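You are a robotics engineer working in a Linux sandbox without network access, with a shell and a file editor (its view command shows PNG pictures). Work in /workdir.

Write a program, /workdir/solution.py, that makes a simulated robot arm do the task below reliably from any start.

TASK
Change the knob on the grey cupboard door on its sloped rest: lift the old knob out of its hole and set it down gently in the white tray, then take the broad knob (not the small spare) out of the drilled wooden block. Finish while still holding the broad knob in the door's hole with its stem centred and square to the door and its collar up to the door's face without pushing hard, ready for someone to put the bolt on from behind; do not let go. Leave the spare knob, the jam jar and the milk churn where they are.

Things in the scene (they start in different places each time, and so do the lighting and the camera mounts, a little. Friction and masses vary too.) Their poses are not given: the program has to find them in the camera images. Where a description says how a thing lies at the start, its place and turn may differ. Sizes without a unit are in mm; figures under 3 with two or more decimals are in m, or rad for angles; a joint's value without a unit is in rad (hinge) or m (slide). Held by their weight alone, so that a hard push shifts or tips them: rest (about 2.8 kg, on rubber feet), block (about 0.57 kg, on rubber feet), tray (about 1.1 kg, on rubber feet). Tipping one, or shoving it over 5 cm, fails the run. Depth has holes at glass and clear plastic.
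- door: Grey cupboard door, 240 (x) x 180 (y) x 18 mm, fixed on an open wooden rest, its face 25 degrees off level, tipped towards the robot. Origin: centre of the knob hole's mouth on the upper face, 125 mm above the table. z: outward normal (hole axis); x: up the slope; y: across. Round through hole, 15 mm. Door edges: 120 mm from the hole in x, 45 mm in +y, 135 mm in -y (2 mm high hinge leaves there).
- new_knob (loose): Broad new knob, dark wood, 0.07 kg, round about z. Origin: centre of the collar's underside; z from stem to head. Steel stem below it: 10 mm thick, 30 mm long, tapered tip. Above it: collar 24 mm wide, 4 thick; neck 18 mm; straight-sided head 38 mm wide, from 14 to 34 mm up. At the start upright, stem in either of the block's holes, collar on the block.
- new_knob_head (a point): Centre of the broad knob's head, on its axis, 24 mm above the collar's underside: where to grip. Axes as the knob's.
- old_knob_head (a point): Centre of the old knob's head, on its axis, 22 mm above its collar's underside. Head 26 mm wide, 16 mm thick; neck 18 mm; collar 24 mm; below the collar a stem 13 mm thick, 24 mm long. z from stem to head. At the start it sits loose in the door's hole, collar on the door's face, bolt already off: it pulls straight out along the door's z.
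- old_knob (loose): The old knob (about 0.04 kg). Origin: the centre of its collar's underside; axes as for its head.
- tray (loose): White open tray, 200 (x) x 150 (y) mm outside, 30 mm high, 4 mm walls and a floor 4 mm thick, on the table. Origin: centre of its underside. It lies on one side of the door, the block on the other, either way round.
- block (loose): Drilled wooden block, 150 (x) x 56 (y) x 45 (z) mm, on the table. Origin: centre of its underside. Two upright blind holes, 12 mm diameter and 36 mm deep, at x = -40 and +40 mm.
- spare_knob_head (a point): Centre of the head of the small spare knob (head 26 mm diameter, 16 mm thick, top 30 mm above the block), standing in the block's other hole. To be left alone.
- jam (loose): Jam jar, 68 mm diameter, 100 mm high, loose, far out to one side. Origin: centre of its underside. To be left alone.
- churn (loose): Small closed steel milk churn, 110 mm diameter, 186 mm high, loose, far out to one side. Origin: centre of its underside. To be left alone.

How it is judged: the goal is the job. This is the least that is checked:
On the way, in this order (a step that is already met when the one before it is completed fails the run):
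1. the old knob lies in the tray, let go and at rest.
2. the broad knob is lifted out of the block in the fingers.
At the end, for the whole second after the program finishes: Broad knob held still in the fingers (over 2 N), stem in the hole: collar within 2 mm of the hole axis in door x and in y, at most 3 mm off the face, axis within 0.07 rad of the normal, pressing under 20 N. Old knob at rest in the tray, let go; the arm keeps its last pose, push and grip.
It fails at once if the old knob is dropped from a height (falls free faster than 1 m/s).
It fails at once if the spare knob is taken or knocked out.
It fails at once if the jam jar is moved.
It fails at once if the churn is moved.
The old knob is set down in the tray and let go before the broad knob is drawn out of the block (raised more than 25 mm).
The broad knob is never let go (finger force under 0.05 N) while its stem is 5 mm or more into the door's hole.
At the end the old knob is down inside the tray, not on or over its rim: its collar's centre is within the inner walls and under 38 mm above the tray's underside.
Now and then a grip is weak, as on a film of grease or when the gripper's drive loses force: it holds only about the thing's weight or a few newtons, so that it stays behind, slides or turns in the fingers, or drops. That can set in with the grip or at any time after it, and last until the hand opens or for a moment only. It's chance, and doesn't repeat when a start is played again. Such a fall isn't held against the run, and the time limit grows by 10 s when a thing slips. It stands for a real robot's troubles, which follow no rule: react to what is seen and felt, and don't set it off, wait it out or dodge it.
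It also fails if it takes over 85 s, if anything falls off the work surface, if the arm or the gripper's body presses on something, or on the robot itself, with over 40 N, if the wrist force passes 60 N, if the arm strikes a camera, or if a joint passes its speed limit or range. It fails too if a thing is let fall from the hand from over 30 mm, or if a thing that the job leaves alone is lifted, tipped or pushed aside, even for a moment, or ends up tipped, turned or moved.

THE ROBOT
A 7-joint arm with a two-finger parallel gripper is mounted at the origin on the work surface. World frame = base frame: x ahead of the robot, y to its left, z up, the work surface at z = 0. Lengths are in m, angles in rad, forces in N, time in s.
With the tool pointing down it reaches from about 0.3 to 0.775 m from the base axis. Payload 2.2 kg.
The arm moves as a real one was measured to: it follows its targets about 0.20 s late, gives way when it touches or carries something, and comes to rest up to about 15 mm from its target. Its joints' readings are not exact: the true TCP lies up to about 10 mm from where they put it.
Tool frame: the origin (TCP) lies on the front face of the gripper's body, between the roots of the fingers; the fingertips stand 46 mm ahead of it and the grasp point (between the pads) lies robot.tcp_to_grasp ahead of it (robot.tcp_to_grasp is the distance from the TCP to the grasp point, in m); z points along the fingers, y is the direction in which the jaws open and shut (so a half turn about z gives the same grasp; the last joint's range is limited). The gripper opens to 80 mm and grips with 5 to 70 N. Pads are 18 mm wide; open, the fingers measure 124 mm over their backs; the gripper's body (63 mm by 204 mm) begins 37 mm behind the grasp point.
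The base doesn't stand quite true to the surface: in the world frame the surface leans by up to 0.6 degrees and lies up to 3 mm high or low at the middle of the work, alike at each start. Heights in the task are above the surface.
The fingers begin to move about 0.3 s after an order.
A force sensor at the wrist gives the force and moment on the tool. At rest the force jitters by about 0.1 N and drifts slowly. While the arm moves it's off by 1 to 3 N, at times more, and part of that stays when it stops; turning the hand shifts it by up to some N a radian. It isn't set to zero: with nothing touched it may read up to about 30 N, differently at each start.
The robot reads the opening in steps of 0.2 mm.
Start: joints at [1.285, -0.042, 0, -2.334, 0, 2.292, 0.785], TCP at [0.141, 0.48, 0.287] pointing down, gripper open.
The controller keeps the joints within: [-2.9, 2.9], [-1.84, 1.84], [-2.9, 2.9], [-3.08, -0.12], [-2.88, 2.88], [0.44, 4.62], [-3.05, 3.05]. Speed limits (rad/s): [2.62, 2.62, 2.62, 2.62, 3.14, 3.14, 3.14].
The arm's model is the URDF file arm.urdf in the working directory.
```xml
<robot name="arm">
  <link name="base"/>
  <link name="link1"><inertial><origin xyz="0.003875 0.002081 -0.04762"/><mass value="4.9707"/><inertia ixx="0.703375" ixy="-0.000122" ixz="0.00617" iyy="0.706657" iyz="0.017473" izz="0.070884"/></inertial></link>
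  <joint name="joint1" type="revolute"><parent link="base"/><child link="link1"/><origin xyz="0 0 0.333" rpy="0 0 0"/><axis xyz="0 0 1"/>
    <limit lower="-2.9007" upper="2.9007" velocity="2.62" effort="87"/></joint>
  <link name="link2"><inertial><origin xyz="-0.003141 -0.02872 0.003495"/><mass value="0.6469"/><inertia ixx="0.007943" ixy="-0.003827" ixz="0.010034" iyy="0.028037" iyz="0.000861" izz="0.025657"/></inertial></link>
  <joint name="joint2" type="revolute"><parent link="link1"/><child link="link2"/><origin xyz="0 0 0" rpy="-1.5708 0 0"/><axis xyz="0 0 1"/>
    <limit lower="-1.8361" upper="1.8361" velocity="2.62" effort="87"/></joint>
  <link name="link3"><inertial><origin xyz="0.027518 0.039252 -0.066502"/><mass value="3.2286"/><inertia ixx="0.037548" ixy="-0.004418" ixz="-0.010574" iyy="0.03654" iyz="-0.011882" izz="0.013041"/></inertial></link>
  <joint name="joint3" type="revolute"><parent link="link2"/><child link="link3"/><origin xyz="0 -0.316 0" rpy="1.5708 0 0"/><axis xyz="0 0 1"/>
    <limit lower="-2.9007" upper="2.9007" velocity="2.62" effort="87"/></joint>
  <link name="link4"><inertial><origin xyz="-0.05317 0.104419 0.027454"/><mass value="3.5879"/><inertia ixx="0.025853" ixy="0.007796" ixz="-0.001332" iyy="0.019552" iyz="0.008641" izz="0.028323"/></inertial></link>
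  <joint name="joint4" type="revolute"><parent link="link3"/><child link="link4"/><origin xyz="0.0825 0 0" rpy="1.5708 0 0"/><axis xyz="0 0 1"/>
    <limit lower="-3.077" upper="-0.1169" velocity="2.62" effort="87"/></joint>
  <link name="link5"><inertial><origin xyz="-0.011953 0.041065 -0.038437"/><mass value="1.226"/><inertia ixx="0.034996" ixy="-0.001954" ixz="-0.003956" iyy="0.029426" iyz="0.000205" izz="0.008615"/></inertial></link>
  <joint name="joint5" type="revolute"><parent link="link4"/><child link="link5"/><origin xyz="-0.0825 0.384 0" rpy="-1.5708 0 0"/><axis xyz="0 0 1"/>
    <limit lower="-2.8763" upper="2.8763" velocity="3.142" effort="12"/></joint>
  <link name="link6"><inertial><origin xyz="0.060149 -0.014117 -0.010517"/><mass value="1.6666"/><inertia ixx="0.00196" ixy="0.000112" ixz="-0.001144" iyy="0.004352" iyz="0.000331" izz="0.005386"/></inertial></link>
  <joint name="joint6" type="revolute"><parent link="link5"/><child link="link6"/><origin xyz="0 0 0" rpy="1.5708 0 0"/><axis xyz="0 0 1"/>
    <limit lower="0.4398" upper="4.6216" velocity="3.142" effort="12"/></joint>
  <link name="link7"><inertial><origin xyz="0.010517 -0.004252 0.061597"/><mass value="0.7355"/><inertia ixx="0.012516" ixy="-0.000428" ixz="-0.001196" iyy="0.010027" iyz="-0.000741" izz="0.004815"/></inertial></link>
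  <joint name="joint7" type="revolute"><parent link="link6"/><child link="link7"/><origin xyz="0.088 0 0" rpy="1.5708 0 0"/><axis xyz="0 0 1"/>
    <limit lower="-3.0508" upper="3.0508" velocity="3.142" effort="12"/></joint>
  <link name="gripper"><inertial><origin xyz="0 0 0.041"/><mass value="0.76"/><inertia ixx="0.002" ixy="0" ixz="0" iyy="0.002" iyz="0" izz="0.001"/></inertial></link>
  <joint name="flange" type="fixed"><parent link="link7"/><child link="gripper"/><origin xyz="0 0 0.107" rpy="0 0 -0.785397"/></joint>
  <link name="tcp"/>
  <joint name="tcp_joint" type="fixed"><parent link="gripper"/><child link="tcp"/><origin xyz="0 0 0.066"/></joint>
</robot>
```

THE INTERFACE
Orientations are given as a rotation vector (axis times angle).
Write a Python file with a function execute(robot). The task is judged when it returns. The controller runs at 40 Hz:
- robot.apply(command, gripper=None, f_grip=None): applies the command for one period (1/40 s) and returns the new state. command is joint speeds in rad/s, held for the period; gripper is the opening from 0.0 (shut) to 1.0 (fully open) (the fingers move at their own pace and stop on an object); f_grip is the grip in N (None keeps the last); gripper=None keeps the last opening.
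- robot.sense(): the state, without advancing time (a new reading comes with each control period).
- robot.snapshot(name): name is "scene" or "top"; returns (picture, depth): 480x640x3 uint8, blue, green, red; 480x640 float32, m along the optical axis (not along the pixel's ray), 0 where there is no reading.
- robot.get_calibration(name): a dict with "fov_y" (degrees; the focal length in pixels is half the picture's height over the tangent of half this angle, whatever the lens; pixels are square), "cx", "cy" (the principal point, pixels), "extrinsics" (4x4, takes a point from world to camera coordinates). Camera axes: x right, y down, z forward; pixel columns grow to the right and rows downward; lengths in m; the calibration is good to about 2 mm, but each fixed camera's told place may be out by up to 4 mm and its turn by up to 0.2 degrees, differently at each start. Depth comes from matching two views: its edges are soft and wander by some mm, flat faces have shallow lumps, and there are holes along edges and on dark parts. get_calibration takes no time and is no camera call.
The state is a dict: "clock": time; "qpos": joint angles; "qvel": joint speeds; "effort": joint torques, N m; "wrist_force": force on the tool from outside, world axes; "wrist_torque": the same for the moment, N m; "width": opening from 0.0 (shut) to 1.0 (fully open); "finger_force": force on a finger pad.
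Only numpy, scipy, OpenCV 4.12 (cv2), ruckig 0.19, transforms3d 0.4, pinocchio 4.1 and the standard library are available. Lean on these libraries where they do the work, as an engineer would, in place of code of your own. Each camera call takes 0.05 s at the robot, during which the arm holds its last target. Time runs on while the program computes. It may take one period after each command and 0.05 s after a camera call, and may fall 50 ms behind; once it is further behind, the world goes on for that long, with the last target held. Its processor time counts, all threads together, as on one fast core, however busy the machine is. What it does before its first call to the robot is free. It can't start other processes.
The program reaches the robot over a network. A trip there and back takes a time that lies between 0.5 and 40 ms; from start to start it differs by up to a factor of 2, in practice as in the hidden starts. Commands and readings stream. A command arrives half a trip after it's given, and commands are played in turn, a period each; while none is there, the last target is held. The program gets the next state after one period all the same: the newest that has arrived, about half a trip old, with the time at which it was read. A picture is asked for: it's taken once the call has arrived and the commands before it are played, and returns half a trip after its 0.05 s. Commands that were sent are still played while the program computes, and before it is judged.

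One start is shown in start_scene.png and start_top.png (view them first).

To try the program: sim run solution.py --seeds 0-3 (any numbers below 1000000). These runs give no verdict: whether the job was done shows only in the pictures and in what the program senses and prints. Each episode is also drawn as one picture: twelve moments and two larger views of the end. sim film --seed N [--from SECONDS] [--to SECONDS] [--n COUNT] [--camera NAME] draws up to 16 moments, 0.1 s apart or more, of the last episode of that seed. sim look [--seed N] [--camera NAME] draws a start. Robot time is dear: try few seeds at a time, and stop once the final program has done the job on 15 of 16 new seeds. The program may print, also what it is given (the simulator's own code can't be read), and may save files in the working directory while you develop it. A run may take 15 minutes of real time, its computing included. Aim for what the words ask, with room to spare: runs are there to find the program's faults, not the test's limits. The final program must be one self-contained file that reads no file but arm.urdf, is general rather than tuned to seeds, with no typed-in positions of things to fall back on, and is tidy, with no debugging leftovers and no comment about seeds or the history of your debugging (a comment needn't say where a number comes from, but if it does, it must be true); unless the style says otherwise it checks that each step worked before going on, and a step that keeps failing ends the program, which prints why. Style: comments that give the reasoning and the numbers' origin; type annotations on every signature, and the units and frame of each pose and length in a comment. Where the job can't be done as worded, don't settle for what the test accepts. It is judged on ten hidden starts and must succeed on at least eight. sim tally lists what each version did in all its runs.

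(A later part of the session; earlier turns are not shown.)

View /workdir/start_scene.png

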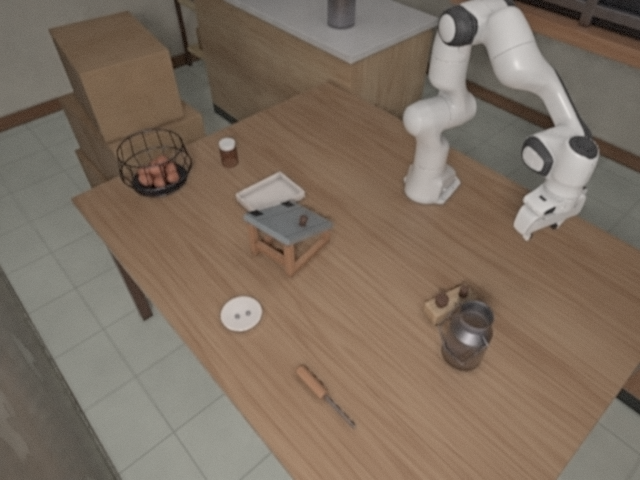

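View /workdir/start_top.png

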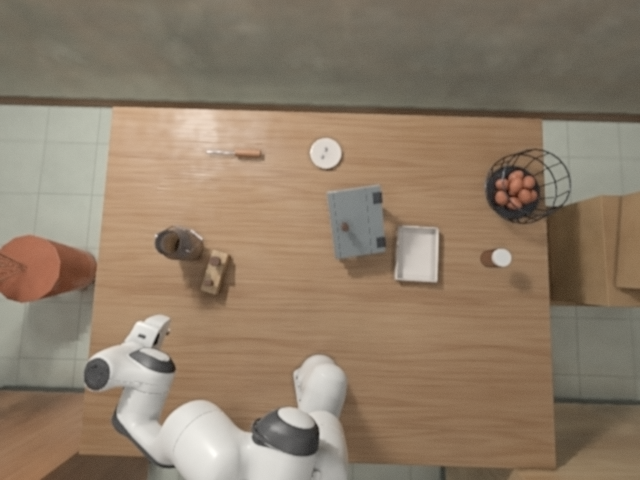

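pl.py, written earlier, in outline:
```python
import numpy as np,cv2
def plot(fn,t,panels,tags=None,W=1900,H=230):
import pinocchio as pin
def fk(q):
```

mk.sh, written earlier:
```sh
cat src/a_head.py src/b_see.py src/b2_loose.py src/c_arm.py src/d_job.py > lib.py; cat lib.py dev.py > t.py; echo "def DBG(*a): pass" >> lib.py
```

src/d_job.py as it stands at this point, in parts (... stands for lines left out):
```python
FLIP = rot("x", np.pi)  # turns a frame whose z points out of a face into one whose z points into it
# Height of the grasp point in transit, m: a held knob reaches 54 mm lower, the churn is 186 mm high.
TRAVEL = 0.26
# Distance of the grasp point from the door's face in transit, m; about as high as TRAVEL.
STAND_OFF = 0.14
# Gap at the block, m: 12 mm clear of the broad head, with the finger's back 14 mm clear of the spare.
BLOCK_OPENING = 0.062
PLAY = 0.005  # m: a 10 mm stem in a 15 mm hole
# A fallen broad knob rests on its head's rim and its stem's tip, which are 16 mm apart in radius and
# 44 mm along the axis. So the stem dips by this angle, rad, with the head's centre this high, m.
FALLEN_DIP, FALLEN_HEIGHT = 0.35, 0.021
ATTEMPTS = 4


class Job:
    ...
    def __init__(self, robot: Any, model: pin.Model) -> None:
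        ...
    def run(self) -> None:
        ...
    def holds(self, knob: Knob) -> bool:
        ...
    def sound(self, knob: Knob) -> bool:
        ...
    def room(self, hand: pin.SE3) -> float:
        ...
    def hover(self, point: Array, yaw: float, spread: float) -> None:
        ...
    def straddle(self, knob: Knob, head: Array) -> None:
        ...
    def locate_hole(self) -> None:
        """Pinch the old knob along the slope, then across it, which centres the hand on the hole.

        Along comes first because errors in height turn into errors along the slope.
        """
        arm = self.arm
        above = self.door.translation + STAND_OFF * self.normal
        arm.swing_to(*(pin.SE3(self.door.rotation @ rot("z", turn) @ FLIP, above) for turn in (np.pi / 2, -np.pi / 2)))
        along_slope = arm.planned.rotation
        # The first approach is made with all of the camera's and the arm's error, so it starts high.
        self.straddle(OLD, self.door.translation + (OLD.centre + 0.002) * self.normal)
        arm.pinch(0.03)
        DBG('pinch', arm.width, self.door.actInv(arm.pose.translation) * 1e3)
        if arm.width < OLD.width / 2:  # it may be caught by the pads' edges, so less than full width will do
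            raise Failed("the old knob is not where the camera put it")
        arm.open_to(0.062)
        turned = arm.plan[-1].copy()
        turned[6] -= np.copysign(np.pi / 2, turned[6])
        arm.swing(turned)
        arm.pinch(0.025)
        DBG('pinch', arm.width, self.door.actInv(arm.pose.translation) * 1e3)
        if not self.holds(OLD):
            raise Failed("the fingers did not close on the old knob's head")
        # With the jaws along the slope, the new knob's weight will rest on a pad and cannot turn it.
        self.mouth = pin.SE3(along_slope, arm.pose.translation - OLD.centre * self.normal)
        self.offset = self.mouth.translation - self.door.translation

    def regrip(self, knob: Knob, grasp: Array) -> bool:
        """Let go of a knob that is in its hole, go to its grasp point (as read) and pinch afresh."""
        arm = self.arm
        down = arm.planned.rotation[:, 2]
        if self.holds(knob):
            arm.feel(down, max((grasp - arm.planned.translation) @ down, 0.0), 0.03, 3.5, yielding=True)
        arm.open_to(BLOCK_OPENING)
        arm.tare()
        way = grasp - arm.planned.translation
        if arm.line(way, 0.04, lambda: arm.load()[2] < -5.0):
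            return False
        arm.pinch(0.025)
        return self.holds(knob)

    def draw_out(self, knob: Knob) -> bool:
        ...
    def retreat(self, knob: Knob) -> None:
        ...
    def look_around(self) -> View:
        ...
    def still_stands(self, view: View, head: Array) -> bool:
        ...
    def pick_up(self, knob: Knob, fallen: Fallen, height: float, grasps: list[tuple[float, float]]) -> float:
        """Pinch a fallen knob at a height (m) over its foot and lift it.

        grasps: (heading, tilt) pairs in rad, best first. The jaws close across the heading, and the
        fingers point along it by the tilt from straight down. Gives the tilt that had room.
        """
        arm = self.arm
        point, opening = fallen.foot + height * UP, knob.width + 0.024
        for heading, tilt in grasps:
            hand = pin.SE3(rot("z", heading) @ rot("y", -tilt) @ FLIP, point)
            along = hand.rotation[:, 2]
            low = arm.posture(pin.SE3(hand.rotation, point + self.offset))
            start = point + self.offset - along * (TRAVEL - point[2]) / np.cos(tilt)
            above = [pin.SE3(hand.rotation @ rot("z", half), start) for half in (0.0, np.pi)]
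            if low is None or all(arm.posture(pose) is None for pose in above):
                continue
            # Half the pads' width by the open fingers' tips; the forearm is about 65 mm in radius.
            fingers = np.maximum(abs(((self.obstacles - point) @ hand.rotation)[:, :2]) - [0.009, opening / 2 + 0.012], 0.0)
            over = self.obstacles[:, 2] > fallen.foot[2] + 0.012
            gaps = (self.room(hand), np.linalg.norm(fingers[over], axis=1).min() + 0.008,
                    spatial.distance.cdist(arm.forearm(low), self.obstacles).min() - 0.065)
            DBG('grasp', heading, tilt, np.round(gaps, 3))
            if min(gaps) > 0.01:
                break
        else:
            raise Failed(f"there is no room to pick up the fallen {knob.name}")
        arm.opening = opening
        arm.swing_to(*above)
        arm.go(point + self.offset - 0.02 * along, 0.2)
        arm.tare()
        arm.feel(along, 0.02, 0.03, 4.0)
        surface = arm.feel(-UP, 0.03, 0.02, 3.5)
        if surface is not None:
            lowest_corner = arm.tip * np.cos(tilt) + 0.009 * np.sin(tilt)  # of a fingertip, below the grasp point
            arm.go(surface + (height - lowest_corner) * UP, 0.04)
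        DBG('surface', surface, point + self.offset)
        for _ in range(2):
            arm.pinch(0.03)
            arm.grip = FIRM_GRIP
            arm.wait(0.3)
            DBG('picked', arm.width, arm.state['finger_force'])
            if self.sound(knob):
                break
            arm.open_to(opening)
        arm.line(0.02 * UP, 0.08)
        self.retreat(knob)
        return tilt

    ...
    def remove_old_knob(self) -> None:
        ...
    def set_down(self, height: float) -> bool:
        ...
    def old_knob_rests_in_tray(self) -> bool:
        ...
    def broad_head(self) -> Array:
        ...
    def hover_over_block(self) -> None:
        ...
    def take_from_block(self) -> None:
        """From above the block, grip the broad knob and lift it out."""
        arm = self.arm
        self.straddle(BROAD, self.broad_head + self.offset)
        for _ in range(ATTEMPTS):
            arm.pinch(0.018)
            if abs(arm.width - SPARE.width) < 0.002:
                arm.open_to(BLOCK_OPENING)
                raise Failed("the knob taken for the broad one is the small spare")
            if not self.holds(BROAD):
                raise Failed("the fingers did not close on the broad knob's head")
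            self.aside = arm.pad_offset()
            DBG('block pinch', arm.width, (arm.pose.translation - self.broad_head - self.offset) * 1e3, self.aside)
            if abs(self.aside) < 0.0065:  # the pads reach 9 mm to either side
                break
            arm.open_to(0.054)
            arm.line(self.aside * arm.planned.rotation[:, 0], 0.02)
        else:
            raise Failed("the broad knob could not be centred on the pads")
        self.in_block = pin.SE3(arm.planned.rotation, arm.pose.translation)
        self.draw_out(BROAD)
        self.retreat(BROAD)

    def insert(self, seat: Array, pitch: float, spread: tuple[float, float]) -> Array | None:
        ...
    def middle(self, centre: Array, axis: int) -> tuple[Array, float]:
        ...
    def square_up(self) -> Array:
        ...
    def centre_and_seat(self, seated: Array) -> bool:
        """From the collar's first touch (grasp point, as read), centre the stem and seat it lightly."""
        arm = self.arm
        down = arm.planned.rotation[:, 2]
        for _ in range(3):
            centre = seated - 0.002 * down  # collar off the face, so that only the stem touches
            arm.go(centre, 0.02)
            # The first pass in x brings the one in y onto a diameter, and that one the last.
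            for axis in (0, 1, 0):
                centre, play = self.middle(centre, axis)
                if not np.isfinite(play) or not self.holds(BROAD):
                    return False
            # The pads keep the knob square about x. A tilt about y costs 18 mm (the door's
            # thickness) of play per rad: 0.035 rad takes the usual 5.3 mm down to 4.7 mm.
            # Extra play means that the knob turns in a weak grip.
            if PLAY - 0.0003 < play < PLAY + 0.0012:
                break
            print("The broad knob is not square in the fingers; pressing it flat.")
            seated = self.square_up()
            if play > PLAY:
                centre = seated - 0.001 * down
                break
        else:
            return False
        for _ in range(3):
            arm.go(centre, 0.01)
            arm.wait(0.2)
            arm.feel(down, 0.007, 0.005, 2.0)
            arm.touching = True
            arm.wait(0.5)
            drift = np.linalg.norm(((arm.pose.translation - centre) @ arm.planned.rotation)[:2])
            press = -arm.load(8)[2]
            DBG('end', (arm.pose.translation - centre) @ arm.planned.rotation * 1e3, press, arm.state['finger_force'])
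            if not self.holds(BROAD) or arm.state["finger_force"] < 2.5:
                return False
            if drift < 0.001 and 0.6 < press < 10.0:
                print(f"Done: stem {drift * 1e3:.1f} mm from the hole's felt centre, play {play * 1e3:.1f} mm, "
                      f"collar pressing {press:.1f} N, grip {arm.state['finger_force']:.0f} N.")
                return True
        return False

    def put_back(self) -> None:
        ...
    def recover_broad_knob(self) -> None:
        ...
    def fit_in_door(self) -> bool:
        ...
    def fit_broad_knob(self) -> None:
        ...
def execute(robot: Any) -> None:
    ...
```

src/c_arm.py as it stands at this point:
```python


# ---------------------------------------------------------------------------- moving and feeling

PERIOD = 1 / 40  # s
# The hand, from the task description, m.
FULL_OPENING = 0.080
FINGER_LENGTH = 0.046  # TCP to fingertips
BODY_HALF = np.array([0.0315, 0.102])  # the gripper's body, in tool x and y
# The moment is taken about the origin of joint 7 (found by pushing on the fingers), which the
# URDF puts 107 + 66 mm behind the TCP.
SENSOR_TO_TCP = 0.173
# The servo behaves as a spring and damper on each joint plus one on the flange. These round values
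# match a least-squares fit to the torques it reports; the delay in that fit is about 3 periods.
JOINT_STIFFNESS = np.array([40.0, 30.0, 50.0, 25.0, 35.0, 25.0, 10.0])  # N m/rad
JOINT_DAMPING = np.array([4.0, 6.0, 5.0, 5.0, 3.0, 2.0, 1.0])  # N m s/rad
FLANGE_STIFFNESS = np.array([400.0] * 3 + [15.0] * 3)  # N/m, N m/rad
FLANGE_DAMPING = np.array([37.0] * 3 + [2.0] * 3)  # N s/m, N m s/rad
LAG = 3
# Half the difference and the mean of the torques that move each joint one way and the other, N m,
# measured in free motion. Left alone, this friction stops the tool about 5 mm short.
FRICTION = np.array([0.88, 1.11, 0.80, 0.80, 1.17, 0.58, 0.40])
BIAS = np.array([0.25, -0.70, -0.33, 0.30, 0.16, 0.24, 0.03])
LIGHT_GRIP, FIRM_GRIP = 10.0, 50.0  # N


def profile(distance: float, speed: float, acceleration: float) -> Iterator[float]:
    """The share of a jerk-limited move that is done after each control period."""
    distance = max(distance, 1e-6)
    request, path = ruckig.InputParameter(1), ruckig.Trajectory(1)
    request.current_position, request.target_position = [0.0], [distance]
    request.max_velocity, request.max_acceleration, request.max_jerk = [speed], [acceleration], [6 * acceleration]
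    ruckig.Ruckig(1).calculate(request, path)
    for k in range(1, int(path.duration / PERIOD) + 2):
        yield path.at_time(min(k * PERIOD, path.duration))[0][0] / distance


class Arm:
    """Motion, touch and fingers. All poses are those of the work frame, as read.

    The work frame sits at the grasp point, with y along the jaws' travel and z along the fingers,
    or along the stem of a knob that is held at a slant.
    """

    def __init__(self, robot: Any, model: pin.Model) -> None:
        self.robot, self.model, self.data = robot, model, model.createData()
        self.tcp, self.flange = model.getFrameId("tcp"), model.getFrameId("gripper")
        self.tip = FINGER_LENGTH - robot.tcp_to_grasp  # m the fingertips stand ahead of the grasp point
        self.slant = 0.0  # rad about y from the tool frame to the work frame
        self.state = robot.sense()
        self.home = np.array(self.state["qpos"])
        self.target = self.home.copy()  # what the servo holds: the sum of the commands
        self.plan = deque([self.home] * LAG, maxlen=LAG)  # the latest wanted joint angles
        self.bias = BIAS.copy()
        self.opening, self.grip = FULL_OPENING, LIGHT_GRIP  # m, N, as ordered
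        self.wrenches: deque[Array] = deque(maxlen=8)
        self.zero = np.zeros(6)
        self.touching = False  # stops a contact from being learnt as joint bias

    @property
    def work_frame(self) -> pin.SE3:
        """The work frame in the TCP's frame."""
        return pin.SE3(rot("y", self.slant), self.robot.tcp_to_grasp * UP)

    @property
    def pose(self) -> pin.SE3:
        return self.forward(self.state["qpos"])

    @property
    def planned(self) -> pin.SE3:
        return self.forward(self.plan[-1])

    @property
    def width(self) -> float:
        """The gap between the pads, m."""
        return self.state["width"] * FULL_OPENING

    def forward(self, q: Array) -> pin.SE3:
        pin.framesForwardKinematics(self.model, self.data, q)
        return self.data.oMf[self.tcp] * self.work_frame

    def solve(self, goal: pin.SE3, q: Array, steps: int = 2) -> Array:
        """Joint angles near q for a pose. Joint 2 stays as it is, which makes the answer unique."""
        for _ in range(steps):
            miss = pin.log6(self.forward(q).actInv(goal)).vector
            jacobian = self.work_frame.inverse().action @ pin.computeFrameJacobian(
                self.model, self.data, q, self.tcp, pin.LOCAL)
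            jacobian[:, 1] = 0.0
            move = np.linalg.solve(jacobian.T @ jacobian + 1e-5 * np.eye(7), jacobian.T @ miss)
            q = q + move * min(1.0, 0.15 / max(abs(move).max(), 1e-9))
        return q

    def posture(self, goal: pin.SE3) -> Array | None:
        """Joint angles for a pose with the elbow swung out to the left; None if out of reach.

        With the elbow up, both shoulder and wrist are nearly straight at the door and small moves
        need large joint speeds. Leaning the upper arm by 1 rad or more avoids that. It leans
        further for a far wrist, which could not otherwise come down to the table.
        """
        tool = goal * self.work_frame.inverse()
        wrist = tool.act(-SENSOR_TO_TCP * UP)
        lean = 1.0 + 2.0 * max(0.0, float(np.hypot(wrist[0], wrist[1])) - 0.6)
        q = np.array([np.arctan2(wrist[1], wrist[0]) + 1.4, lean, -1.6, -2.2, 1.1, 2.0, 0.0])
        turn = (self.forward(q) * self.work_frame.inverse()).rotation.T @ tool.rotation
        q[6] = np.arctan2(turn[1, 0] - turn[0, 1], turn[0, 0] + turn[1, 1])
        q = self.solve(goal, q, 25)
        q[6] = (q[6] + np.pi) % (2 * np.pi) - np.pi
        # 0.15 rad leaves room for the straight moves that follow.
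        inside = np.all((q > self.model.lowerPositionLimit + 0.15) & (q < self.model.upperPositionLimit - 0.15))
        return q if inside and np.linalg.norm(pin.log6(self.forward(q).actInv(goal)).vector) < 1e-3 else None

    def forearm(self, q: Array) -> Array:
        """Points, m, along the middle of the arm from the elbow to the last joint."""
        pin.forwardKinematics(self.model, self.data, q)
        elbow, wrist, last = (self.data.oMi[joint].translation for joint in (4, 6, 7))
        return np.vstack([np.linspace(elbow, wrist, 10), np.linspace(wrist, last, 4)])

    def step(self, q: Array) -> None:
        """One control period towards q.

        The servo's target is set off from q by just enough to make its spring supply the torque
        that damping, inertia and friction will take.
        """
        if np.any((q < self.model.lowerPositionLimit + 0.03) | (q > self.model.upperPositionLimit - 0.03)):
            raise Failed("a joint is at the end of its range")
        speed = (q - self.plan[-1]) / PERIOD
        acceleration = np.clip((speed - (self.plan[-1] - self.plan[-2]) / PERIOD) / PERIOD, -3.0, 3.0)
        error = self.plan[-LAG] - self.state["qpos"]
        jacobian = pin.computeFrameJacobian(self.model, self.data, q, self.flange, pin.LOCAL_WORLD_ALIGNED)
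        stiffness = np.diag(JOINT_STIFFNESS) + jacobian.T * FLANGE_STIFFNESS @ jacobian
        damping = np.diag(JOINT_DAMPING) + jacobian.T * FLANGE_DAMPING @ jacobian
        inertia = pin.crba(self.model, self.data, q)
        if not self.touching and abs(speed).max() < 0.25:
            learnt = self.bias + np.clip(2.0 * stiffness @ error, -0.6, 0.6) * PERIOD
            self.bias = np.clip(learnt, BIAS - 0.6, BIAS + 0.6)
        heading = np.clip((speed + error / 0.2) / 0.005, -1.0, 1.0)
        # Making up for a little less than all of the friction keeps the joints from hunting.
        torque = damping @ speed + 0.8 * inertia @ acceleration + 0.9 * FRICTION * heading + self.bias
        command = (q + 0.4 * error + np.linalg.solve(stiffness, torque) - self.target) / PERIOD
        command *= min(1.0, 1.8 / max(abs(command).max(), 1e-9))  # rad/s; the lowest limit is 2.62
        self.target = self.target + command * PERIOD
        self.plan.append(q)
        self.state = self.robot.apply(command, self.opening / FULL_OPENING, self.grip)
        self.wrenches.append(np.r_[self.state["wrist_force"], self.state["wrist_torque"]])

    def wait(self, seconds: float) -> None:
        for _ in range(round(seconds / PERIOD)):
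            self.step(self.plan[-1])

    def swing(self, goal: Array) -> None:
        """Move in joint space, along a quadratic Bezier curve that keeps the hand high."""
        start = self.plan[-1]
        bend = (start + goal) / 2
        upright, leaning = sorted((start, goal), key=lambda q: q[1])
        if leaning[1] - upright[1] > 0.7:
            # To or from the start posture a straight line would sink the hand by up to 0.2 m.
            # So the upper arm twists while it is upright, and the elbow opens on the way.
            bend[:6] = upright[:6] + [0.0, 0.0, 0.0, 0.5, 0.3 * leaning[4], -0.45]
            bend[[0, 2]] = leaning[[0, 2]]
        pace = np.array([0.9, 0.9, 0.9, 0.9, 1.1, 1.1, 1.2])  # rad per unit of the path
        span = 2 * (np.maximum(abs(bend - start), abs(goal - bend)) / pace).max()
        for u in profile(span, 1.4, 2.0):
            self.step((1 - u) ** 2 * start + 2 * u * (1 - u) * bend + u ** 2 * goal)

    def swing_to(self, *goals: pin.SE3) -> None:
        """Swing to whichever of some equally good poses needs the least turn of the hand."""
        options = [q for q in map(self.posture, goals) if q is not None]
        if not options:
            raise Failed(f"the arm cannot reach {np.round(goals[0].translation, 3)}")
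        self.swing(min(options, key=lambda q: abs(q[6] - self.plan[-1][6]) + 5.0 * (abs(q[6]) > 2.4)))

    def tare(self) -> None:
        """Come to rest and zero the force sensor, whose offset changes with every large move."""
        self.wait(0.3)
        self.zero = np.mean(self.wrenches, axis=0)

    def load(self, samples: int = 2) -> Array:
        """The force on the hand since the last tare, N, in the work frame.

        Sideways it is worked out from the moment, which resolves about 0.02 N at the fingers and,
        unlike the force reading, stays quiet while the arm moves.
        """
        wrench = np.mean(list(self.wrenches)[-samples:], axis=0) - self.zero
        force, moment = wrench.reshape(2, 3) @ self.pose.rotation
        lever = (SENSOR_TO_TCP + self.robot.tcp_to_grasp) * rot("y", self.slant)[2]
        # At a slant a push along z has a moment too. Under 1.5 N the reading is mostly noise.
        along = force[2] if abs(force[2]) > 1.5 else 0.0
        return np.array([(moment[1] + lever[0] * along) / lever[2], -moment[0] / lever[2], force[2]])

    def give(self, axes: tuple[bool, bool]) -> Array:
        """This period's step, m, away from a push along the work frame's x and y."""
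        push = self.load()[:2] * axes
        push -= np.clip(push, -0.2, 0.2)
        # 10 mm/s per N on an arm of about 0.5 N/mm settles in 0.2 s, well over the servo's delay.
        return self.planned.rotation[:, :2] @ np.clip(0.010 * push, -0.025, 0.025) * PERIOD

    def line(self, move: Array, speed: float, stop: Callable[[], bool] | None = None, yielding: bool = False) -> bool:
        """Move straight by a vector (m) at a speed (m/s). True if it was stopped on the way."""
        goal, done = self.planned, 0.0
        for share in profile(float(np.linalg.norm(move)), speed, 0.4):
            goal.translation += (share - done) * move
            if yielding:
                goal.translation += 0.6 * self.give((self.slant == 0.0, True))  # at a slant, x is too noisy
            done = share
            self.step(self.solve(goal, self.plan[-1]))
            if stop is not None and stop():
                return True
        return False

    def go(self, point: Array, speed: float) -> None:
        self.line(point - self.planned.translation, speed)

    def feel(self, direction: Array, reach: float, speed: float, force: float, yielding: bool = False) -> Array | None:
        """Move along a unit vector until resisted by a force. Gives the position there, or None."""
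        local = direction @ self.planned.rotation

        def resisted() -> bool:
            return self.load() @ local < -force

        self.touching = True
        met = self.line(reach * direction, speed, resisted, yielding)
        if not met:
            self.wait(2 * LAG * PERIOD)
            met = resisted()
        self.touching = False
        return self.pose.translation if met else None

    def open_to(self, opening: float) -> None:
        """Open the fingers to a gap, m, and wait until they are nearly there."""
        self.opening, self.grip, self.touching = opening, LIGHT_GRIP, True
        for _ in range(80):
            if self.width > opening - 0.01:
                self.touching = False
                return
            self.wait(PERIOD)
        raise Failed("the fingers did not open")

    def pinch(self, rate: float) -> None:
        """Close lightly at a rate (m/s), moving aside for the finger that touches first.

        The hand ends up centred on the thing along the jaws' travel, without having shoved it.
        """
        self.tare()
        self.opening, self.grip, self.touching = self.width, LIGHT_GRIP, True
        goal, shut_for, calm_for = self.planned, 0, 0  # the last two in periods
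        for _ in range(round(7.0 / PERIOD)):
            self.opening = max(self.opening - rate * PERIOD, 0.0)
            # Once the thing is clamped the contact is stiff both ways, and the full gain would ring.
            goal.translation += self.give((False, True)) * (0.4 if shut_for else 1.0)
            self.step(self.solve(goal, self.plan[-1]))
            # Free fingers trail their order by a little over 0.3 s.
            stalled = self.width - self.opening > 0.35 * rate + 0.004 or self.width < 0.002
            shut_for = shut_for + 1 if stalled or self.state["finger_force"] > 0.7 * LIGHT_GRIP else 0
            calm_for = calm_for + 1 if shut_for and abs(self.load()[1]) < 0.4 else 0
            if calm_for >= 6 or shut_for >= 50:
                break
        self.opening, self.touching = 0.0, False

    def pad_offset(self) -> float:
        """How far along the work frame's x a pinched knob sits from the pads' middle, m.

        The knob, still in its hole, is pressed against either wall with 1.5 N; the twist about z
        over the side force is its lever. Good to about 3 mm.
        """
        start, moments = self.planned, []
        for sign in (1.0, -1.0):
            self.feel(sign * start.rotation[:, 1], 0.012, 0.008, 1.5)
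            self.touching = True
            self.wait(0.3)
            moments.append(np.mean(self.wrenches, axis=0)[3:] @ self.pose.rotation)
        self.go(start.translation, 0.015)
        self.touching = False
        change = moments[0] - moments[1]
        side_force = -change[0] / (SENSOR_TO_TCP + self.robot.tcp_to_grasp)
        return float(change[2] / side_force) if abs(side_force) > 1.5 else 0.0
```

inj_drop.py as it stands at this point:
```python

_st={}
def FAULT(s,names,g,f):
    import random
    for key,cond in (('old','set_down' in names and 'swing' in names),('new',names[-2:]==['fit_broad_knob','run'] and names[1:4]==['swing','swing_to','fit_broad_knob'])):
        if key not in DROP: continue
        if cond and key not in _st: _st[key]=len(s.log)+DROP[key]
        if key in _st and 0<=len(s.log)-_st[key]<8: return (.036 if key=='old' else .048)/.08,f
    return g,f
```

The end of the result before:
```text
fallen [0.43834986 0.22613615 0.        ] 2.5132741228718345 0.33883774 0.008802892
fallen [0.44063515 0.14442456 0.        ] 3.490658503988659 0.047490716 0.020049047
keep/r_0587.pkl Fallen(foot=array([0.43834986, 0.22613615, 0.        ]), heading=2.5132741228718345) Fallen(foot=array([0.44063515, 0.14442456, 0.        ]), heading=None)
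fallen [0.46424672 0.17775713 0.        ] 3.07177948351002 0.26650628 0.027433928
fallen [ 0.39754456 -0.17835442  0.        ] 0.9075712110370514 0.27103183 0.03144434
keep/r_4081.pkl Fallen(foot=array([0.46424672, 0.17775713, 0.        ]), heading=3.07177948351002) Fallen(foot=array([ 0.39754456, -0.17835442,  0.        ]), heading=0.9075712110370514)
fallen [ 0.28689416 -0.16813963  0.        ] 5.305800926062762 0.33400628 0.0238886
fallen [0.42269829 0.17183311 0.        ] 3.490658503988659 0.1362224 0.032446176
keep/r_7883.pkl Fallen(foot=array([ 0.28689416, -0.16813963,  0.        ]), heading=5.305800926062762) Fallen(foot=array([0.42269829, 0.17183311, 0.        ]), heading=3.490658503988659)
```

```bash
cd /workdir; sed -i 's/\["finger_force"\] < 2.5:/["finger_force"] < 2.2:/' src/d_job.py; sh mk.sh; (cat t.py inj_drop.py; echo "DROP={'old':4}") > t2.py;  (cat t.py inj_drop.py; echo "DROP={'new':14}") > t3.py
F='^ +(door|tray \[|block \[|room|brown)'; sim run t2.py --seeds 13-14 | grep -v -E "$F"; sim run t3.py --seeds 14-16 | grep -v -E "$F"
```

```text
seed 13: ran (72.03 s, 0.42 s of it while the program computed)
  peaks (forces smoothed over 0.04 s; joint_speed as a share of its limit): {'wrist_N': 13.56, 'joint_speed': 0.55}
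  printed:
       pinch 0.0257 [ 4.5502 -0.2436 30.1304]
       pinch 0.0255 [ 3.882   0.0622 29.6699]
    The old knob has been lost; looking for it.
       tray spot None
       fallen [0.4332 0.2284 0.    ] 2.5133 0.3174 0.0184
       grasp 2.5133 0.0 [0.114 0.024 0.153]
       surface [0.4332 0.2284 0.0138] [0.4335 0.2284 0.0216]
       picked 0.0243 49.7538
       floor [-0.2754 -0.2324 -2.2456] 0.0243 49.7495
       tray spot [-0.0047 -0.0039]
       tray spot [-0.0047 -0.0036]
       block pinch 0.0376 [ 1.3583 -0.1764  1.0122] 0.0021
       poke [0. 0.] -0.3706 False [-0.2175  1.5878 -5.3707]
       play 0 4.1125 [ -2.9288  -0.3515 -25.6294]
       play 1 5.1451 [ -2.9288  -2.476  -25.6294]
       play 0 5.3284 [ -3.0186  -2.476  -25.6294]
       end [0.367  0.154  1.8327] 1.0556 49.8411
    Done: stem 0.4 mm from the hole's felt centre, play 5.3 mm, collar pressing 1.1 N, grip 50 N.
    log 0587
seed 14: ran (74.57 s, 0.4 s of it while the program computed)
  peaks (forces smoothed over 0.04 s; joint_speed as a share of its limit): {'wrist_N': 16.67, 'joint_speed': 0.55}
  printed:
       pinch 0.0255 [ 6.1587  0.0653 26.3467]
       pinch 0.0255 [ 6.1663 -4.1976 26.3817]
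    The old knob has been lost; looking for it.
       tray spot None
       fallen [ 0.2499 -0.1914  0.    ] 5.3756 0.2285 0.0283
       grasp 5.3756 0.0 [0.146 0.108 0.182]
       surface [ 0.255  -0.1941  0.0146] [ 0.2547 -0.1945  0.0196]
       picked 0.0242 49.4509
       floor [-0.3376  0.3028  2.748 ] 0.0242 49.4234
       tray spot [-0.0013  0.0078]
       tray spot [-0.0014  0.0077]
       block pinch 0.0377 [ 3.0038 -0.3127  1.0004] -0.0048
       poke [0. 0.] 0.958 False [-0.5452  0.2328 -2.5545]
       play 0 5.2779 [  3.5169  -0.033  -26.958 ]
       play 1 4.6099 [  3.5169   0.2242 -26.958 ]
       play 0 5.329 [  3.5269   0.2242 -26.958 ]
       end [ 0.0166 -0.0432  1.9989] 2.3453 49.7584
    Done: stem 0.0 mm from the hole's felt centre, play 5.3 mm, collar pressing 2.3 N, grip 50 N.
    log 7883
seed 13 drawn, picture: /workdir/pics/film_51_13.png
seed 14 drawn, picture: /workdir/pics/film_51_14.png
2 run
seed 14: ran (58.1 s, 0.39 s of it while the program computed)
  peaks (forces smoothed over 0.04 s; joint_speed as a share of its limit): {'wrist_N': 14.55, 'joint_speed': 0.55}
  printed:
       pinch 0.0255 [ 6.1634  0.0715 26.3441]
       pinch 0.0255 [ 6.1784 -4.2044 26.3802]
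       floor [0.1289 0.2526 2.8672] 0.0249 49.9987
       tray spot [ 0.0041 -0.0008]
       tray spot [ 0.0045 -0.0011]
       block pinch 0.0377 [ 2.8987 -0.3192  0.9113] 0.0047
       poke [0. 0.] 30.1373 False [-0.3348  0.4942 -3.182 ]
       poke [-4.  0.] 30.2141 False [-0.9721  1.0826 -5.4508]
       poke [4. 0.] 1.0517 False [-1.0579  0.6674 -4.6016]
       play 0 3.9144 [ -0.2553  -0.88   -27.0517]
       play 1 4.7212 [ -0.2553  -2.8526 -27.0517]
       play 0 4.8572 [ -0.4253  -2.8526 -27.0517]
       end [ 0.1079 -0.013   1.8423] 2.5927 49.7856
    Done: stem 0.1 mm from the hole's felt centre, play 4.9 mm, collar pressing 2.6 N, grip 50 N.
    log 7883
seed 15: ran (56.86 s, 0.4 s of it while the program computed)
  peaks (forces smoothed over 0.04 s; joint_speed as a share of its limit): {'wrist_N': 13.16, 'joint_speed': 0.55}
  printed:
       pinch 0.0255 [ 7.807  -0.5389 28.388 ]
       pinch 0.0255 [ 7.6576 -0.2768 28.3059]
       floor [0.0898 0.2502 0.3498] 0.0249 49.9998
       tray spot [ 0.0023 -0.0033]
       tray spot [ 0.0024 -0.0034]
       block pinch 0.0376 [ 0.8002 -0.7199 -3.154 ] 0.0021
       poke [0. 0.] 0.2285 False [-0.1289  0.9429 -4.3466]
       play 0 4.055 [ -0.4411  -0.6494 -26.2285]
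       play 1 4.7863 [ -0.4411  -2.3765 -26.2285]
       play 0 4.9453 [ -0.6518  -2.3765 -26.2285]
       end [ 0.2047 -0.1025  1.8257] 2.4641 49.9324
    Done: stem 0.2 mm from the hole's felt centre, play 4.9 mm, collar pressing 2.5 N, grip 50 N.
    log 7209
seed 16: ran (57.58 s, 0.39 s of it while the program computed)
  peaks (forces smoothed over 0.04 s; joint_speed as a share of its limit): {'wrist_N': 14.77, 'joint_speed': 0.56}
  printed:
       pinch 0.0255 [ 7.2705 -0.1785 25.5391]
       pinch 0.0255 [ 7.2145  4.617  25.7715]
       floor [ 0.0101 -0.3087 -0.4856] 0.0249 49.9987
       tray spot [0.0014 0.0078]
       tray spot [0.0013 0.0077]
       block pinch 0.0376 [-0.3637  0.4136  1.8376] -0.0001
       poke [0. 0.] 28.6727 False [-0.2464  1.3363 -3.9493]
       poke [-4.  0.] -0.948 False [-0.5454  1.5586 -5.0004]
       play 0 4.055 [ -5.2893  -0.336  -25.052 ]
       play 1 5.0637 [ -5.2893  -2.2471 -25.052 ]
       play 0 5.2333 [ -5.2634  -2.2471 -25.052 ]
       end [0.3579 0.2011 1.8271] 1.6251 49.9845
    Done: stem 0.4 mm from the hole's felt centre, play 5.2 mm, collar pressing 1.6 N, grip 50 N.
    log 5518
seed 14 drawn, picture: /workdir/pics/film_54_14.png
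seed 15 drawn, picture: /workdir/pics/film_54_15.png
seed 16 drawn, picture: /workdir/pics/film_54_16.png
3 run
```

```bash
cd /workdir; cat > a12.py <<'E'
from pl import *
import pickle,sys
for k in sys.argv[1:]:
    L=pickle.load(open('data/r_%s.pkl'%k,'rb'))['log']; segs=[]
    for i,l in enumerate(L):
        if l['tag'].endswith('/pinch'):
            if not L[i-1]['tag'].endswith('/pinch'): segs.append([])
            segs[-1].append(l)
    for S in segs:
        P0=fk(S[0]['qpos']); F=np.array([-((l['wrist_torque']-l['zero'][3:])@P0.rotation)[0]/.21 for l in S]); w=np.array([l['width']*80 for l in S]); y=np.array([P0.actInv(fk(l['qpos']).translation)[1]*1e3 for l in S])
        i=int(np.argmax((abs(F)>.1)|(w<w[-1]+.3))); sz=w[-1]
        print(k,S[0]['tag'],'noise %.3f/%.3f'%(F[:i-2].std(),abs(F[:i-2]).max()),'pred %.1f'%(np.sign(F[i])*(w[i]-sz)/2),'final %.1f'%y[-1]); print('    ',np.round(F[i-2:i+24],2).tolist())
E
python a12.py 7883 7209 5518 0587 1476 3370 6782
```

```text
7883 locate_hole/pinch noise 0.025/0.075 pred -7.1 final -6.8
     [-0.0, -0.01, -0.11, -1.68, -1.07, -1.1, -1.48, -1.11, -0.81, -0.72, -0.94, -1.18, -1.47, -1.74, -1.89, -1.68, -1.38, -1.2, -1.14, -1.21, -1.45, -1.07, -0.13, -0.55, -0.41, -0.93]
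7883 locate_hole/pinch noise 0.024/0.062 pred 4.6 final 4.2
     [-0.03, 0.01, 0.11, 0.63, 0.61, 1.65, 2.07, 1.65, 1.13, 0.35, -0.01, 0.1, 0.26, 0.33, 0.93, 2.32, 3.02, 3.34, 2.78, 0.6, -0.15, 0.22, -0.68, -0.28, 0.13, 0.04]
numpy/_core/_methods.py:222: RuntimeWarning: Degrees of freedom <= 0 for slice
  ret = _var(a, axis=axis, dtype=dtype, out=out, ddof=ddof,
numpy/_core/_methods.py:180: RuntimeWarning: invalid value encountered in divide
  arrmean = um.true_divide(arrmean, div, out=arrmean,
numpy/_core/_methods.py:214: RuntimeWarning: invalid value encountered in scalar divide
  ret = ret.dtype.type(ret / rcount)
Traceback (most recent call last):
  File "/workdir/a12.py", line 12, in <module>
    print(k,S[0]['tag'],'noise %.3f/%.3f'%(F[:i-2].std(),abs(F[:i-2]).max()),'pred %.1f'%(np.sign(F[i])*(w[i]-sz)/2),'final %.1f'%y[-1]); print('    ',np.round(F[i-2:i+24],2).tolist())
                                                         ~~~~~~~~~~~~~~~~^^
ValueError: zero-size array to reduction operation maximum which has no identity
```

```bash
cd /workdir; sed -i 's/i=int(np.argmax((abs(F)>.1)|(w<w\[-1\]+.3)))/i=12+int(np.argmax(((abs(F)>.1)|(w<w[-1]+.3))[12:]))/; s/abs(F\[:i-2\]).max())/abs(F[:i-2]).max())+" late %.3f"%abs(F[12:i]).max(initial=0)/' a12.py; python a12.py 7883 7209 5518 0587 1476 3370 6782
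```

```text
7883 locate_hole/pinch noise 0.025/0.075 late 0.073 pred -7.1 final -6.8
     [-0.0, -0.01, -0.11, -1.68, -1.07, -1.1, -1.48, -1.11, -0.81, -0.72, -0.94, -1.18, -1.47, -1.74, -1.89, -1.68, -1.38, -1.2, -1.14, -1.21, -1.45, -1.07, -0.13, -0.55, -0.41, -0.93]
7883 locate_hole/pinch noise 0.024/0.062 late 0.062 pred 4.6 final 4.2
     [-0.03, 0.01, 0.11, 0.63, 0.61, 1.65, 2.07, 1.65, 1.13, 0.35, -0.01, 0.1, 0.26, 0.33, 0.93, 2.32, 3.02, 3.34, 2.78, 0.6, -0.15, 0.22, -0.68, -0.28, 0.13, 0.04]
7883 take_from_block/pinch noise 0.038/0.104 late 0.000 pred 12.1 final 2.9
     [0.04, 0.03, 0.1, 0.09, 0.04, 0.07, 0.06, 0.01, 0.01, 0.05, 0.04, 0.04, 0.02, 0.05, 0.05, 0.03, 0.1, 0.01, 0.05, 0.01, 0.05, 0.04, 0.07, 0.06, 0.05, 0.04]
7209 locate_hole/pinch noise 0.030/0.123 late 0.080 pred -17.6 final -8.5
     [0.01, -0.04, -0.1, -0.05, -0.06, -0.08, -0.01, -0.05, -0.05, -0.01, -0.05, -0.06, -0.08, -0.03, -0.07, -0.04, -0.03, -0.06, -0.06, -0.03, -0.09, -0.06, 0.0, -0.02, -0.06, -0.07]
7209 locate_hole/pinch noise 0.021/0.061 late 0.061 pred 0.2 final 0.0
     [-0.01, 0.03, 0.28, 0.35, 0.06, -0.01, 0.04, 0.02, -0.01]
7209 take_from_block/pinch noise 0.027/0.116 late 0.083 pred 2.4 final 0.9
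     [0.08, 0.03, 0.11, 0.06, 0.08, 0.53, 0.5, 0.4, 0.43, 0.42, 0.64, 0.85, 0.76, 0.17, -0.42, -0.55, -0.41, -0.39, -0.04, -0.12, -0.15, -0.1, -0.13]
5518 locate_hole/pinch noise 0.059/0.163 late 0.076 pred -25.5 final -7.8
     [-0.08, -0.01, -0.13, -0.02, -0.05, -0.07, -0.05, -0.03, -0.05, -0.08, -0.08, -0.04, -0.03, -0.06, 0.0, -0.03, -0.04, -0.04, -0.09, -0.06, -0.05, -0.06, -0.05, -0.07, -0.04, -0.05]
5518 locate_hole/pinch noise 0.017/0.052 late 0.052 pred -5.9 final -4.6
     [-0.03, -0.02, -0.23, -0.2, -0.52, -0.79, -1.3, -1.95, -1.22, -0.6, -0.18, -0.07, -0.26, -0.91, -2.18, -3.54, -3.48, -1.99, -0.54, 0.0, -0.28, -0.09, -0.42, -0.52, -0.62, -1.04]
5518 take_from_block/pinch noise 0.028/0.099 late 0.084 pred 1.5 final 0.8
     [-0.03, -0.02, 0.68, 0.61, 0.5, 0.6, 0.45, 1.57, 0.98, -0.36, -0.5, -0.46, -0.48, -0.13, 0.15, -0.02, 0.07, 0.05, -0.01]
0587 locate_hole/pinch noise 0.045/0.128 late 0.082 pred -24.3 final -5.2
     [-0.06, -0.03, -0.13, -0.05, -0.01, -0.09, -0.12, -0.01, -0.05, -0.09, -0.02, -0.05, -0.08, -0.08, -0.06, -0.04, -0.07, 0.02, -0.03, -0.05, -0.07, -0.04, -0.03, -0.01, -0.07, -0.05]
0587 locate_hole/pinch noise 0.019/0.049 late 0.060 pred 0.0 final 0.0
     [0.01, -0.06, 0.12, 0.08, 0.12, -0.05, 0.1, 0.06]
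0587 pick_up/pinch noise 0.023/0.052 late 0.052 pred 0.9 final 0.1
     [-0.0, -0.02, 0.12, 0.09, -0.13, -0.04, -0.05, -0.02, -0.07, -0.02, -0.02]
0587 take_from_block/pinch noise 0.035/0.113 late 0.095 pred -10.1 final -0.7
     [-0.03, -0.05, -0.11, -0.04, -0.07, -0.05, -0.04, -0.02, -0.06, -0.07, -0.06, -0.02, -0.03, 0.01, -0.01, -0.05, -0.09, -0.01, -0.02, -0.03, -0.03, -0.05, -0.05, -0.05, -0.07, 0.0]
1476 locate_hole/pinch noise 0.023/0.099 late 0.098 pred 1.9 final 2.6
     [0.03, 0.03, 0.36, 0.7, 1.88, 2.03, 1.88, 1.27, -0.04, -0.1, 0.03, -0.0, 0.12, -0.03, 0.09]
1476 locate_hole/pinch noise 0.018/0.055 late 0.055 pred 0.2 final 0.0
     [-0.01, 0.01, 0.21, 0.27, 0.17, 0.21, 0.17, 0.21, 0.17]
1476 take_from_block/pinch noise 0.031/0.109 late 0.068 pred -3.7 final -2.2
     [0.01, -0.04, -0.38, -0.36, -0.33, -0.32, -0.32, -0.5, -0.96, -0.99, -1.22, -1.06, -1.14, -0.59, -0.18, -0.18, -0.28, -0.59, -0.52, -0.02, -0.01, 0.08, 0.14, -0.16, -0.23]
3370 locate_hole/pinch noise 0.029/0.096 late 0.077 pred -4.7 final -3.0
     [0.01, -0.03, -0.28, -0.39, -1.84, -2.35, -1.71, -1.21, -0.42, 0.17, -0.19, 0.05, -0.08, -0.3, 0.07, -0.32, -0.51, -0.78, -0.73, -0.3, -0.92, -0.04, -0.22, -0.18, -0.07, -0.16]
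3370 locate_hole/pinch noise 0.017/0.061 late 0.071 pred -8.7 final -8.0
     [0.01, -0.07, -0.7, -1.82, -1.93, -2.03, -1.65, -0.81, -0.27, -0.08, -0.25, -0.77, -1.29, -1.93, -2.44, -2.35, -1.8, -1.11, -0.55, -0.41, -0.63, -1.18, -1.89, -2.69, -2.56, -1.48]
3370 take_from_block/pinch noise 0.036/0.109 late 0.077 pred 2.7 final 2.3
     [-0.01, 0.05, 0.41, 0.69, 0.65, 0.53, 0.64, 0.93, 1.0, 1.05, 1.01, 0.89, 0.46, -0.13, 0.04, -0.94, -1.22, -0.59, -0.43, -0.32, 0.83, 0.77, 0.82, 0.88, 0.88, 0.61]
3370 take_from_block/pinch noise 0.023/0.065 late 0.065 pred 0.2 final 0.2
     [0.01, 0.02, 0.69, 0.61, 0.67, 0.46, 0.51, -0.45, -1.07, -0.89, 0.6, -0.01, 0.39, 0.81, 0.46, -0.17, -0.07, 0.19, -0.35, -0.1, 0.07]
3370 regrip/pinch noise 0.019/0.049 late 0.049 pred -0.5 final 0.5
     [-0.03, -0.0, -0.1, -2.97, -1.36, -0.93, -1.03, 0.29, 0.52, 0.53, 2.5, 2.36, 1.49, 1.25, 0.78, -0.27, 0.18, -0.11, -1.78, 0.47, -0.2, -0.51, 0.08, 0.16, 0.04, 0.02]
6782 locate_hole/pinch noise 0.040/0.138 late 0.067 pred 25.5 final -1.4
     [0.04, 0.01, 0.11, 0.05, 0.03, 0.09, 0.04, 0.01, 0.06, 0.08, 0.04, 0.04, 0.03, 0.06, 0.05, 0.06, 0.05, 0.05, 0.07, 0.06, 0.06, 0.03, 0.06, 0.06, 0.04, 0.05]
6782 locate_hole/pinch noise 0.021/0.058 late 0.058 pred -4.6 final -4.8
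     [0.06, -0.02, -1.39, -2.31, -2.73, -2.83, -2.18, -1.25, -0.4, -0.22, -0.24, -0.7, -1.36, -1.65, -2.16, -1.81, -1.29, -0.07, 0.49, 0.51, 0.35, -0.03, -0.25, -0.24, -0.33, -0.31]
6782 take_from_block/pinch noise 0.037/0.147 late 0.068 pred -0.6 final 0.0
     [0.01, 0.01, -0.68, -0.6, -0.51, -0.22, -0.33, 0.02, 0.36, 0.28, 0.28]
```

```bash
cd /workdir; python - <<'E'
s=open('src/c_arm.py').read()
a=s.index("    def pinch("); b=s.index("    def pad_offset")
s=s[:a]+'''    def pinch(self, size: float, rate: float) -> None:
        """Close lightly, at a rate (m/s), on a thing of this size (m) and centre the jaws on it.

        The gap at the first finger's touch tells how far off the thing is, and the hand moves over
        by that much. Merely giving way would leave a loose knob pushed aslant in its hole, and the
        pads' friction would lock that tilt in.
        """
        self.tare()
        self.opening, self.grip, self.touching = self.width, LIGHT_GRIP, True
        goal = self.planned
        to_go: float | None = None  # m along the jaws, known from the first touch on
        shut_for = calm_for = 0  # periods
        for k in range(round(7.0 / PERIOD)):
            self.opening = max(self.opening - rate * PERIOD, 0.0)
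            if k == 12:  # the fingers only start now, and the arm has settled further
                self.zero = np.mean(self.wrenches, axis=0)
            push = self.load()[1]
            if to_go is None and k > 12 and abs(push) > 0.18:
                to_go = float(np.copysign(max(self.width - size, 0.0) / 2, push))
            if to_go:
                move = float(np.clip(to_go, -0.03 * PERIOD, 0.03 * PERIOD))
                goal.translation += move * goal.rotation[:, 1]
                to_go -= move
            elif shut_for or abs(push) > 2.0:
                # A clamped knob is a stiff contact both ways, and the full gain would ring.
                goal.translation += 0.4 * self.give((False, True))
            self.step(self.solve(goal, self.plan[-1]))
            # Free fingers trail their order by a little over 0.3 s.
            stalled = self.width - self.opening > 0.35 * rate + 0.004 or self.width < 0.002
            shut_for = shut_for + 1 if stalled or self.state["finger_force"] > 0.7 * LIGHT_GRIP else 0
            calm_for = calm_for + 1 if shut_for and abs(push) < 0.5 else 0
            if calm_for >= 6 or shut_for >= 50:
                break
        self.opening, self.touching = 0.0, False

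'''+s[b:]
s=s.replace('''        start, moments = self.planned, []
''','''        self.grip = FIRM_GRIP
        start, moments = self.planned, []
''')
open('src/c_arm.py','w').write(s)
s=open('src/d_job.py').read()
s=s.replace('''        arm.pinch(0.03)
        DBG('pinch\'''','''        arm.pinch(OLD.width, 0.03)
        DBG('pinch\'''').replace('''        arm.swing(turned)
        arm.pinch(0.025)''','''        arm.swing(turned)
        arm.pinch(OLD.width, 0.025)''').replace('''            return False
        arm.pinch(0.025)''','''            return False
        arm.pinch(knob.width, 0.018)''').replace("            arm.pinch(0.03)","            arm.pinch(knob.width, 0.03)").replace("arm.pinch(0.018)","arm.pinch(BROAD.width, 0.018)").replace("            arm.pinch(0.025)","            arm.pinch(BROAD.width, 0.018)")
s=s.replace('''            for axis in (0, 1, 0):
                centre, play = self.middle(centre, axis)
                if not np.isfinite(play) or not self.holds(BROAD):
                    return False
            # The pads keep the knob square about x. A tilt about y costs 18 mm (the door's
            # thickness) of play per rad: 0.035 rad takes the usual 5.3 mm down to 4.7 mm.
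            # Extra play means that the knob turns in a weak grip.
            if PLAY - 0.0003 < play < PLAY + 0.0012:
                break
''','''            plays = np.zeros(2)
            for axis in (0, 1, 0):
                centre, plays[axis] = self.middle(centre, axis)
                if not np.isfinite(plays[axis]) or not self.holds(BROAD):
                    return False
            # A tilt costs the door's thickness in play per rad. Extra play is a knob turning in a weak grip.
            tilt = np.linalg.norm(np.maximum(FELT_PLAY - plays, 0.0)) / -DOOR_Z[0]
            turning = np.any(plays > FELT_PLAY + 0.001)
            if tilt < 0.045 and not turning:
                break
''').replace("            if play > PLAY:","            if turning:").replace("play {play * 1e3:.1f} mm,","tilt about {tilt:.2f} rad,")
s=s.replace("PLAY = 0.005  # m: a 10 mm stem in a 15 mm hole","""# Travel from wall to wall, m, in work x and y, of a square stem: the 5 mm of a 10 mm stem in a 15 mm
# hole, plus what the pads were measured to give.
FELT_PLAY = np.array([0.00535, 0.00515])""")
open('src/d_job.py','w').write(s)
E
grep -n "pinch(" src/d_job.py; sh mk.sh; sed -i "s/names\[-2:\]==\['fit_broad_knob','run'\] and names\[1:4\]==\['swing','swing_to','fit_broad_knob'\]/names[1:4]==['swing','swing_to','fit_in_door']/" inj_drop.py
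cat > inj_depth.py <<'E'

_run=Job.run
def run(self):
    _run(self); a=self.arm; c=a.pose.translation-.02*a.planned.rotation[:,2]; a.go(c,.03); a.tare()
    for ax in(0,1): c,p=self.middle(c,ax)
Job.run=run
E
cat t.py inj_depth.py > t2.py
F='^ +(door|tray |block \[|room|brown)|drawn'; sim run t2.py --seeds 14-16 | grep -v -E "$F"
```

```text
108:        arm.pinch(OLD.width, 0.03)
116:        arm.pinch(OLD.width, 0.025)
135:        arm.pinch(knob.width, 0.018)
210:            arm.pinch(knob.width, 0.03)
311:            arm.pinch(BROAD.width, 0.018)
463:            arm.pinch(BROAD.width, 0.018)
seed 14: ran (63.64 s, 0.41 s of it while the program computed)
  peaks (forces smoothed over 0.04 s; joint_speed as a share of its limit): {'wrist_N': 14.55, 'joint_speed': 0.55}
  printed:
       pinch 0.0255 [ 6.6219 -0.2703 26.1655]
       pinch 0.0255 [ 6.3806 -4.3687 26.2415]
       floor [0.0966 0.259  2.7383] 0.0249 50.0026
       block pinch 0.0369 [3.5612 0.0409 0.2918] 0.006
       poke [0. 0.] 29.778 False [-0.4474  0.6056 -3.2294]
       poke [-4.  0.] 29.8496 False [-0.9847  1.0468 -5.6229]
       poke [4. 0.] 0.5382 False [-1.097   0.5554 -4.5617]
       play 0 3.8903 [ -0.7246   0.1277 -26.5382]
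       play 1 5.0891 [ -0.7246  -1.6945 -26.5382]
       play 0 4.8092 [ -0.7832  -1.6945 -26.5382]
       end [ 0.0865 -0.0298  1.8564] 2.5659 49.9432
    Done: stem 0.1 mm from the hole's felt centre, tilt about 0.03 rad, collar pressing 2.6 N, grip 50 N.
       play 0 5.49 [ -0.3301  -1.7243 -44.6818]
       play 1 5.1607 [ -0.3301  -1.7194 -44.6818]
    log 7883
seed 15: ran (61.39 s, 0.38 s of it while the program computed)
  peaks (forces smoothed over 0.04 s; joint_speed as a share of its limit): {'wrist_N': 13.15, 'joint_speed': 0.55}
  printed:
       pinch 0.0255 [ 7.8937 -0.5472 28.2283]
       pinch 0.0255 [ 8.0437 -0.2956 28.2916]
       floor [0.0519 0.3678 0.194 ] 0.0249 50.0001
       block pinch 0.0369 [ 0.9401 -0.6753 -3.3196] -0.0009
       poke [0. 0.] 0.2503 False [-0.2435  0.8917 -4.0025]
       play 0 3.8156 [ -0.6211   0.0175 -26.2503]
       play 1 4.8312 [ -0.6211  -1.8182 -26.2503]
       play 0 4.92 [ -0.7395  -1.8182 -26.2503]
       end [ 0.2148 -0.103   1.8449] 2.6318 49.9625
    Done: stem 0.2 mm from the hole's felt centre, tilt about 0.03 rad, collar pressing 2.6 N, grip 50 N.
       play 0 5.4443 [ -0.4386  -1.9212 -44.4055]
       play 1 5.0888 [ -0.4386  -1.9959 -44.4055]
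    log 7209
seed 16: ran (61.08 s, 0.42 s of it while the program computed)
  peaks (forces smoothed over 0.04 s; joint_speed as a share of its limit): {'wrist_N': 14.77, 'joint_speed': 0.56}
  printed:
       pinch 0.0255 [ 7.6322 -0.1496 25.2562]
       pinch 0.0255 [ 7.4166  4.8869 25.8242]
       floor [-0.0168 -0.3328 -0.546 ] 0.0249 50.0012
       block pinch 0.0369 [-0.7882  0.4214  1.6463] 0.0021
       poke [0. 0.] -1.0645 False [-0.7147  1.5854 -5.9569]
       play 0 5.0442 [ -5.1727  -0.7599 -24.9355]
       play 1 5.0639 [ -5.1727  -1.9768 -24.9355]
       play 0 5.2474 [ -5.291   -1.9768 -24.9355]
       end [0.4038 0.1571 1.8144] 1.6704 49.9921
    Done: stem 0.4 mm from the hole's felt centre, tilt about 0.01 rad, collar pressing 1.7 N, grip 50 N.
       play 0 5.3634 [ -5.4293  -1.8198 -43.1211]
       play 1 5.2042 [ -5.4293  -2.0765 -43.1211]
    log 5518
3 run
```

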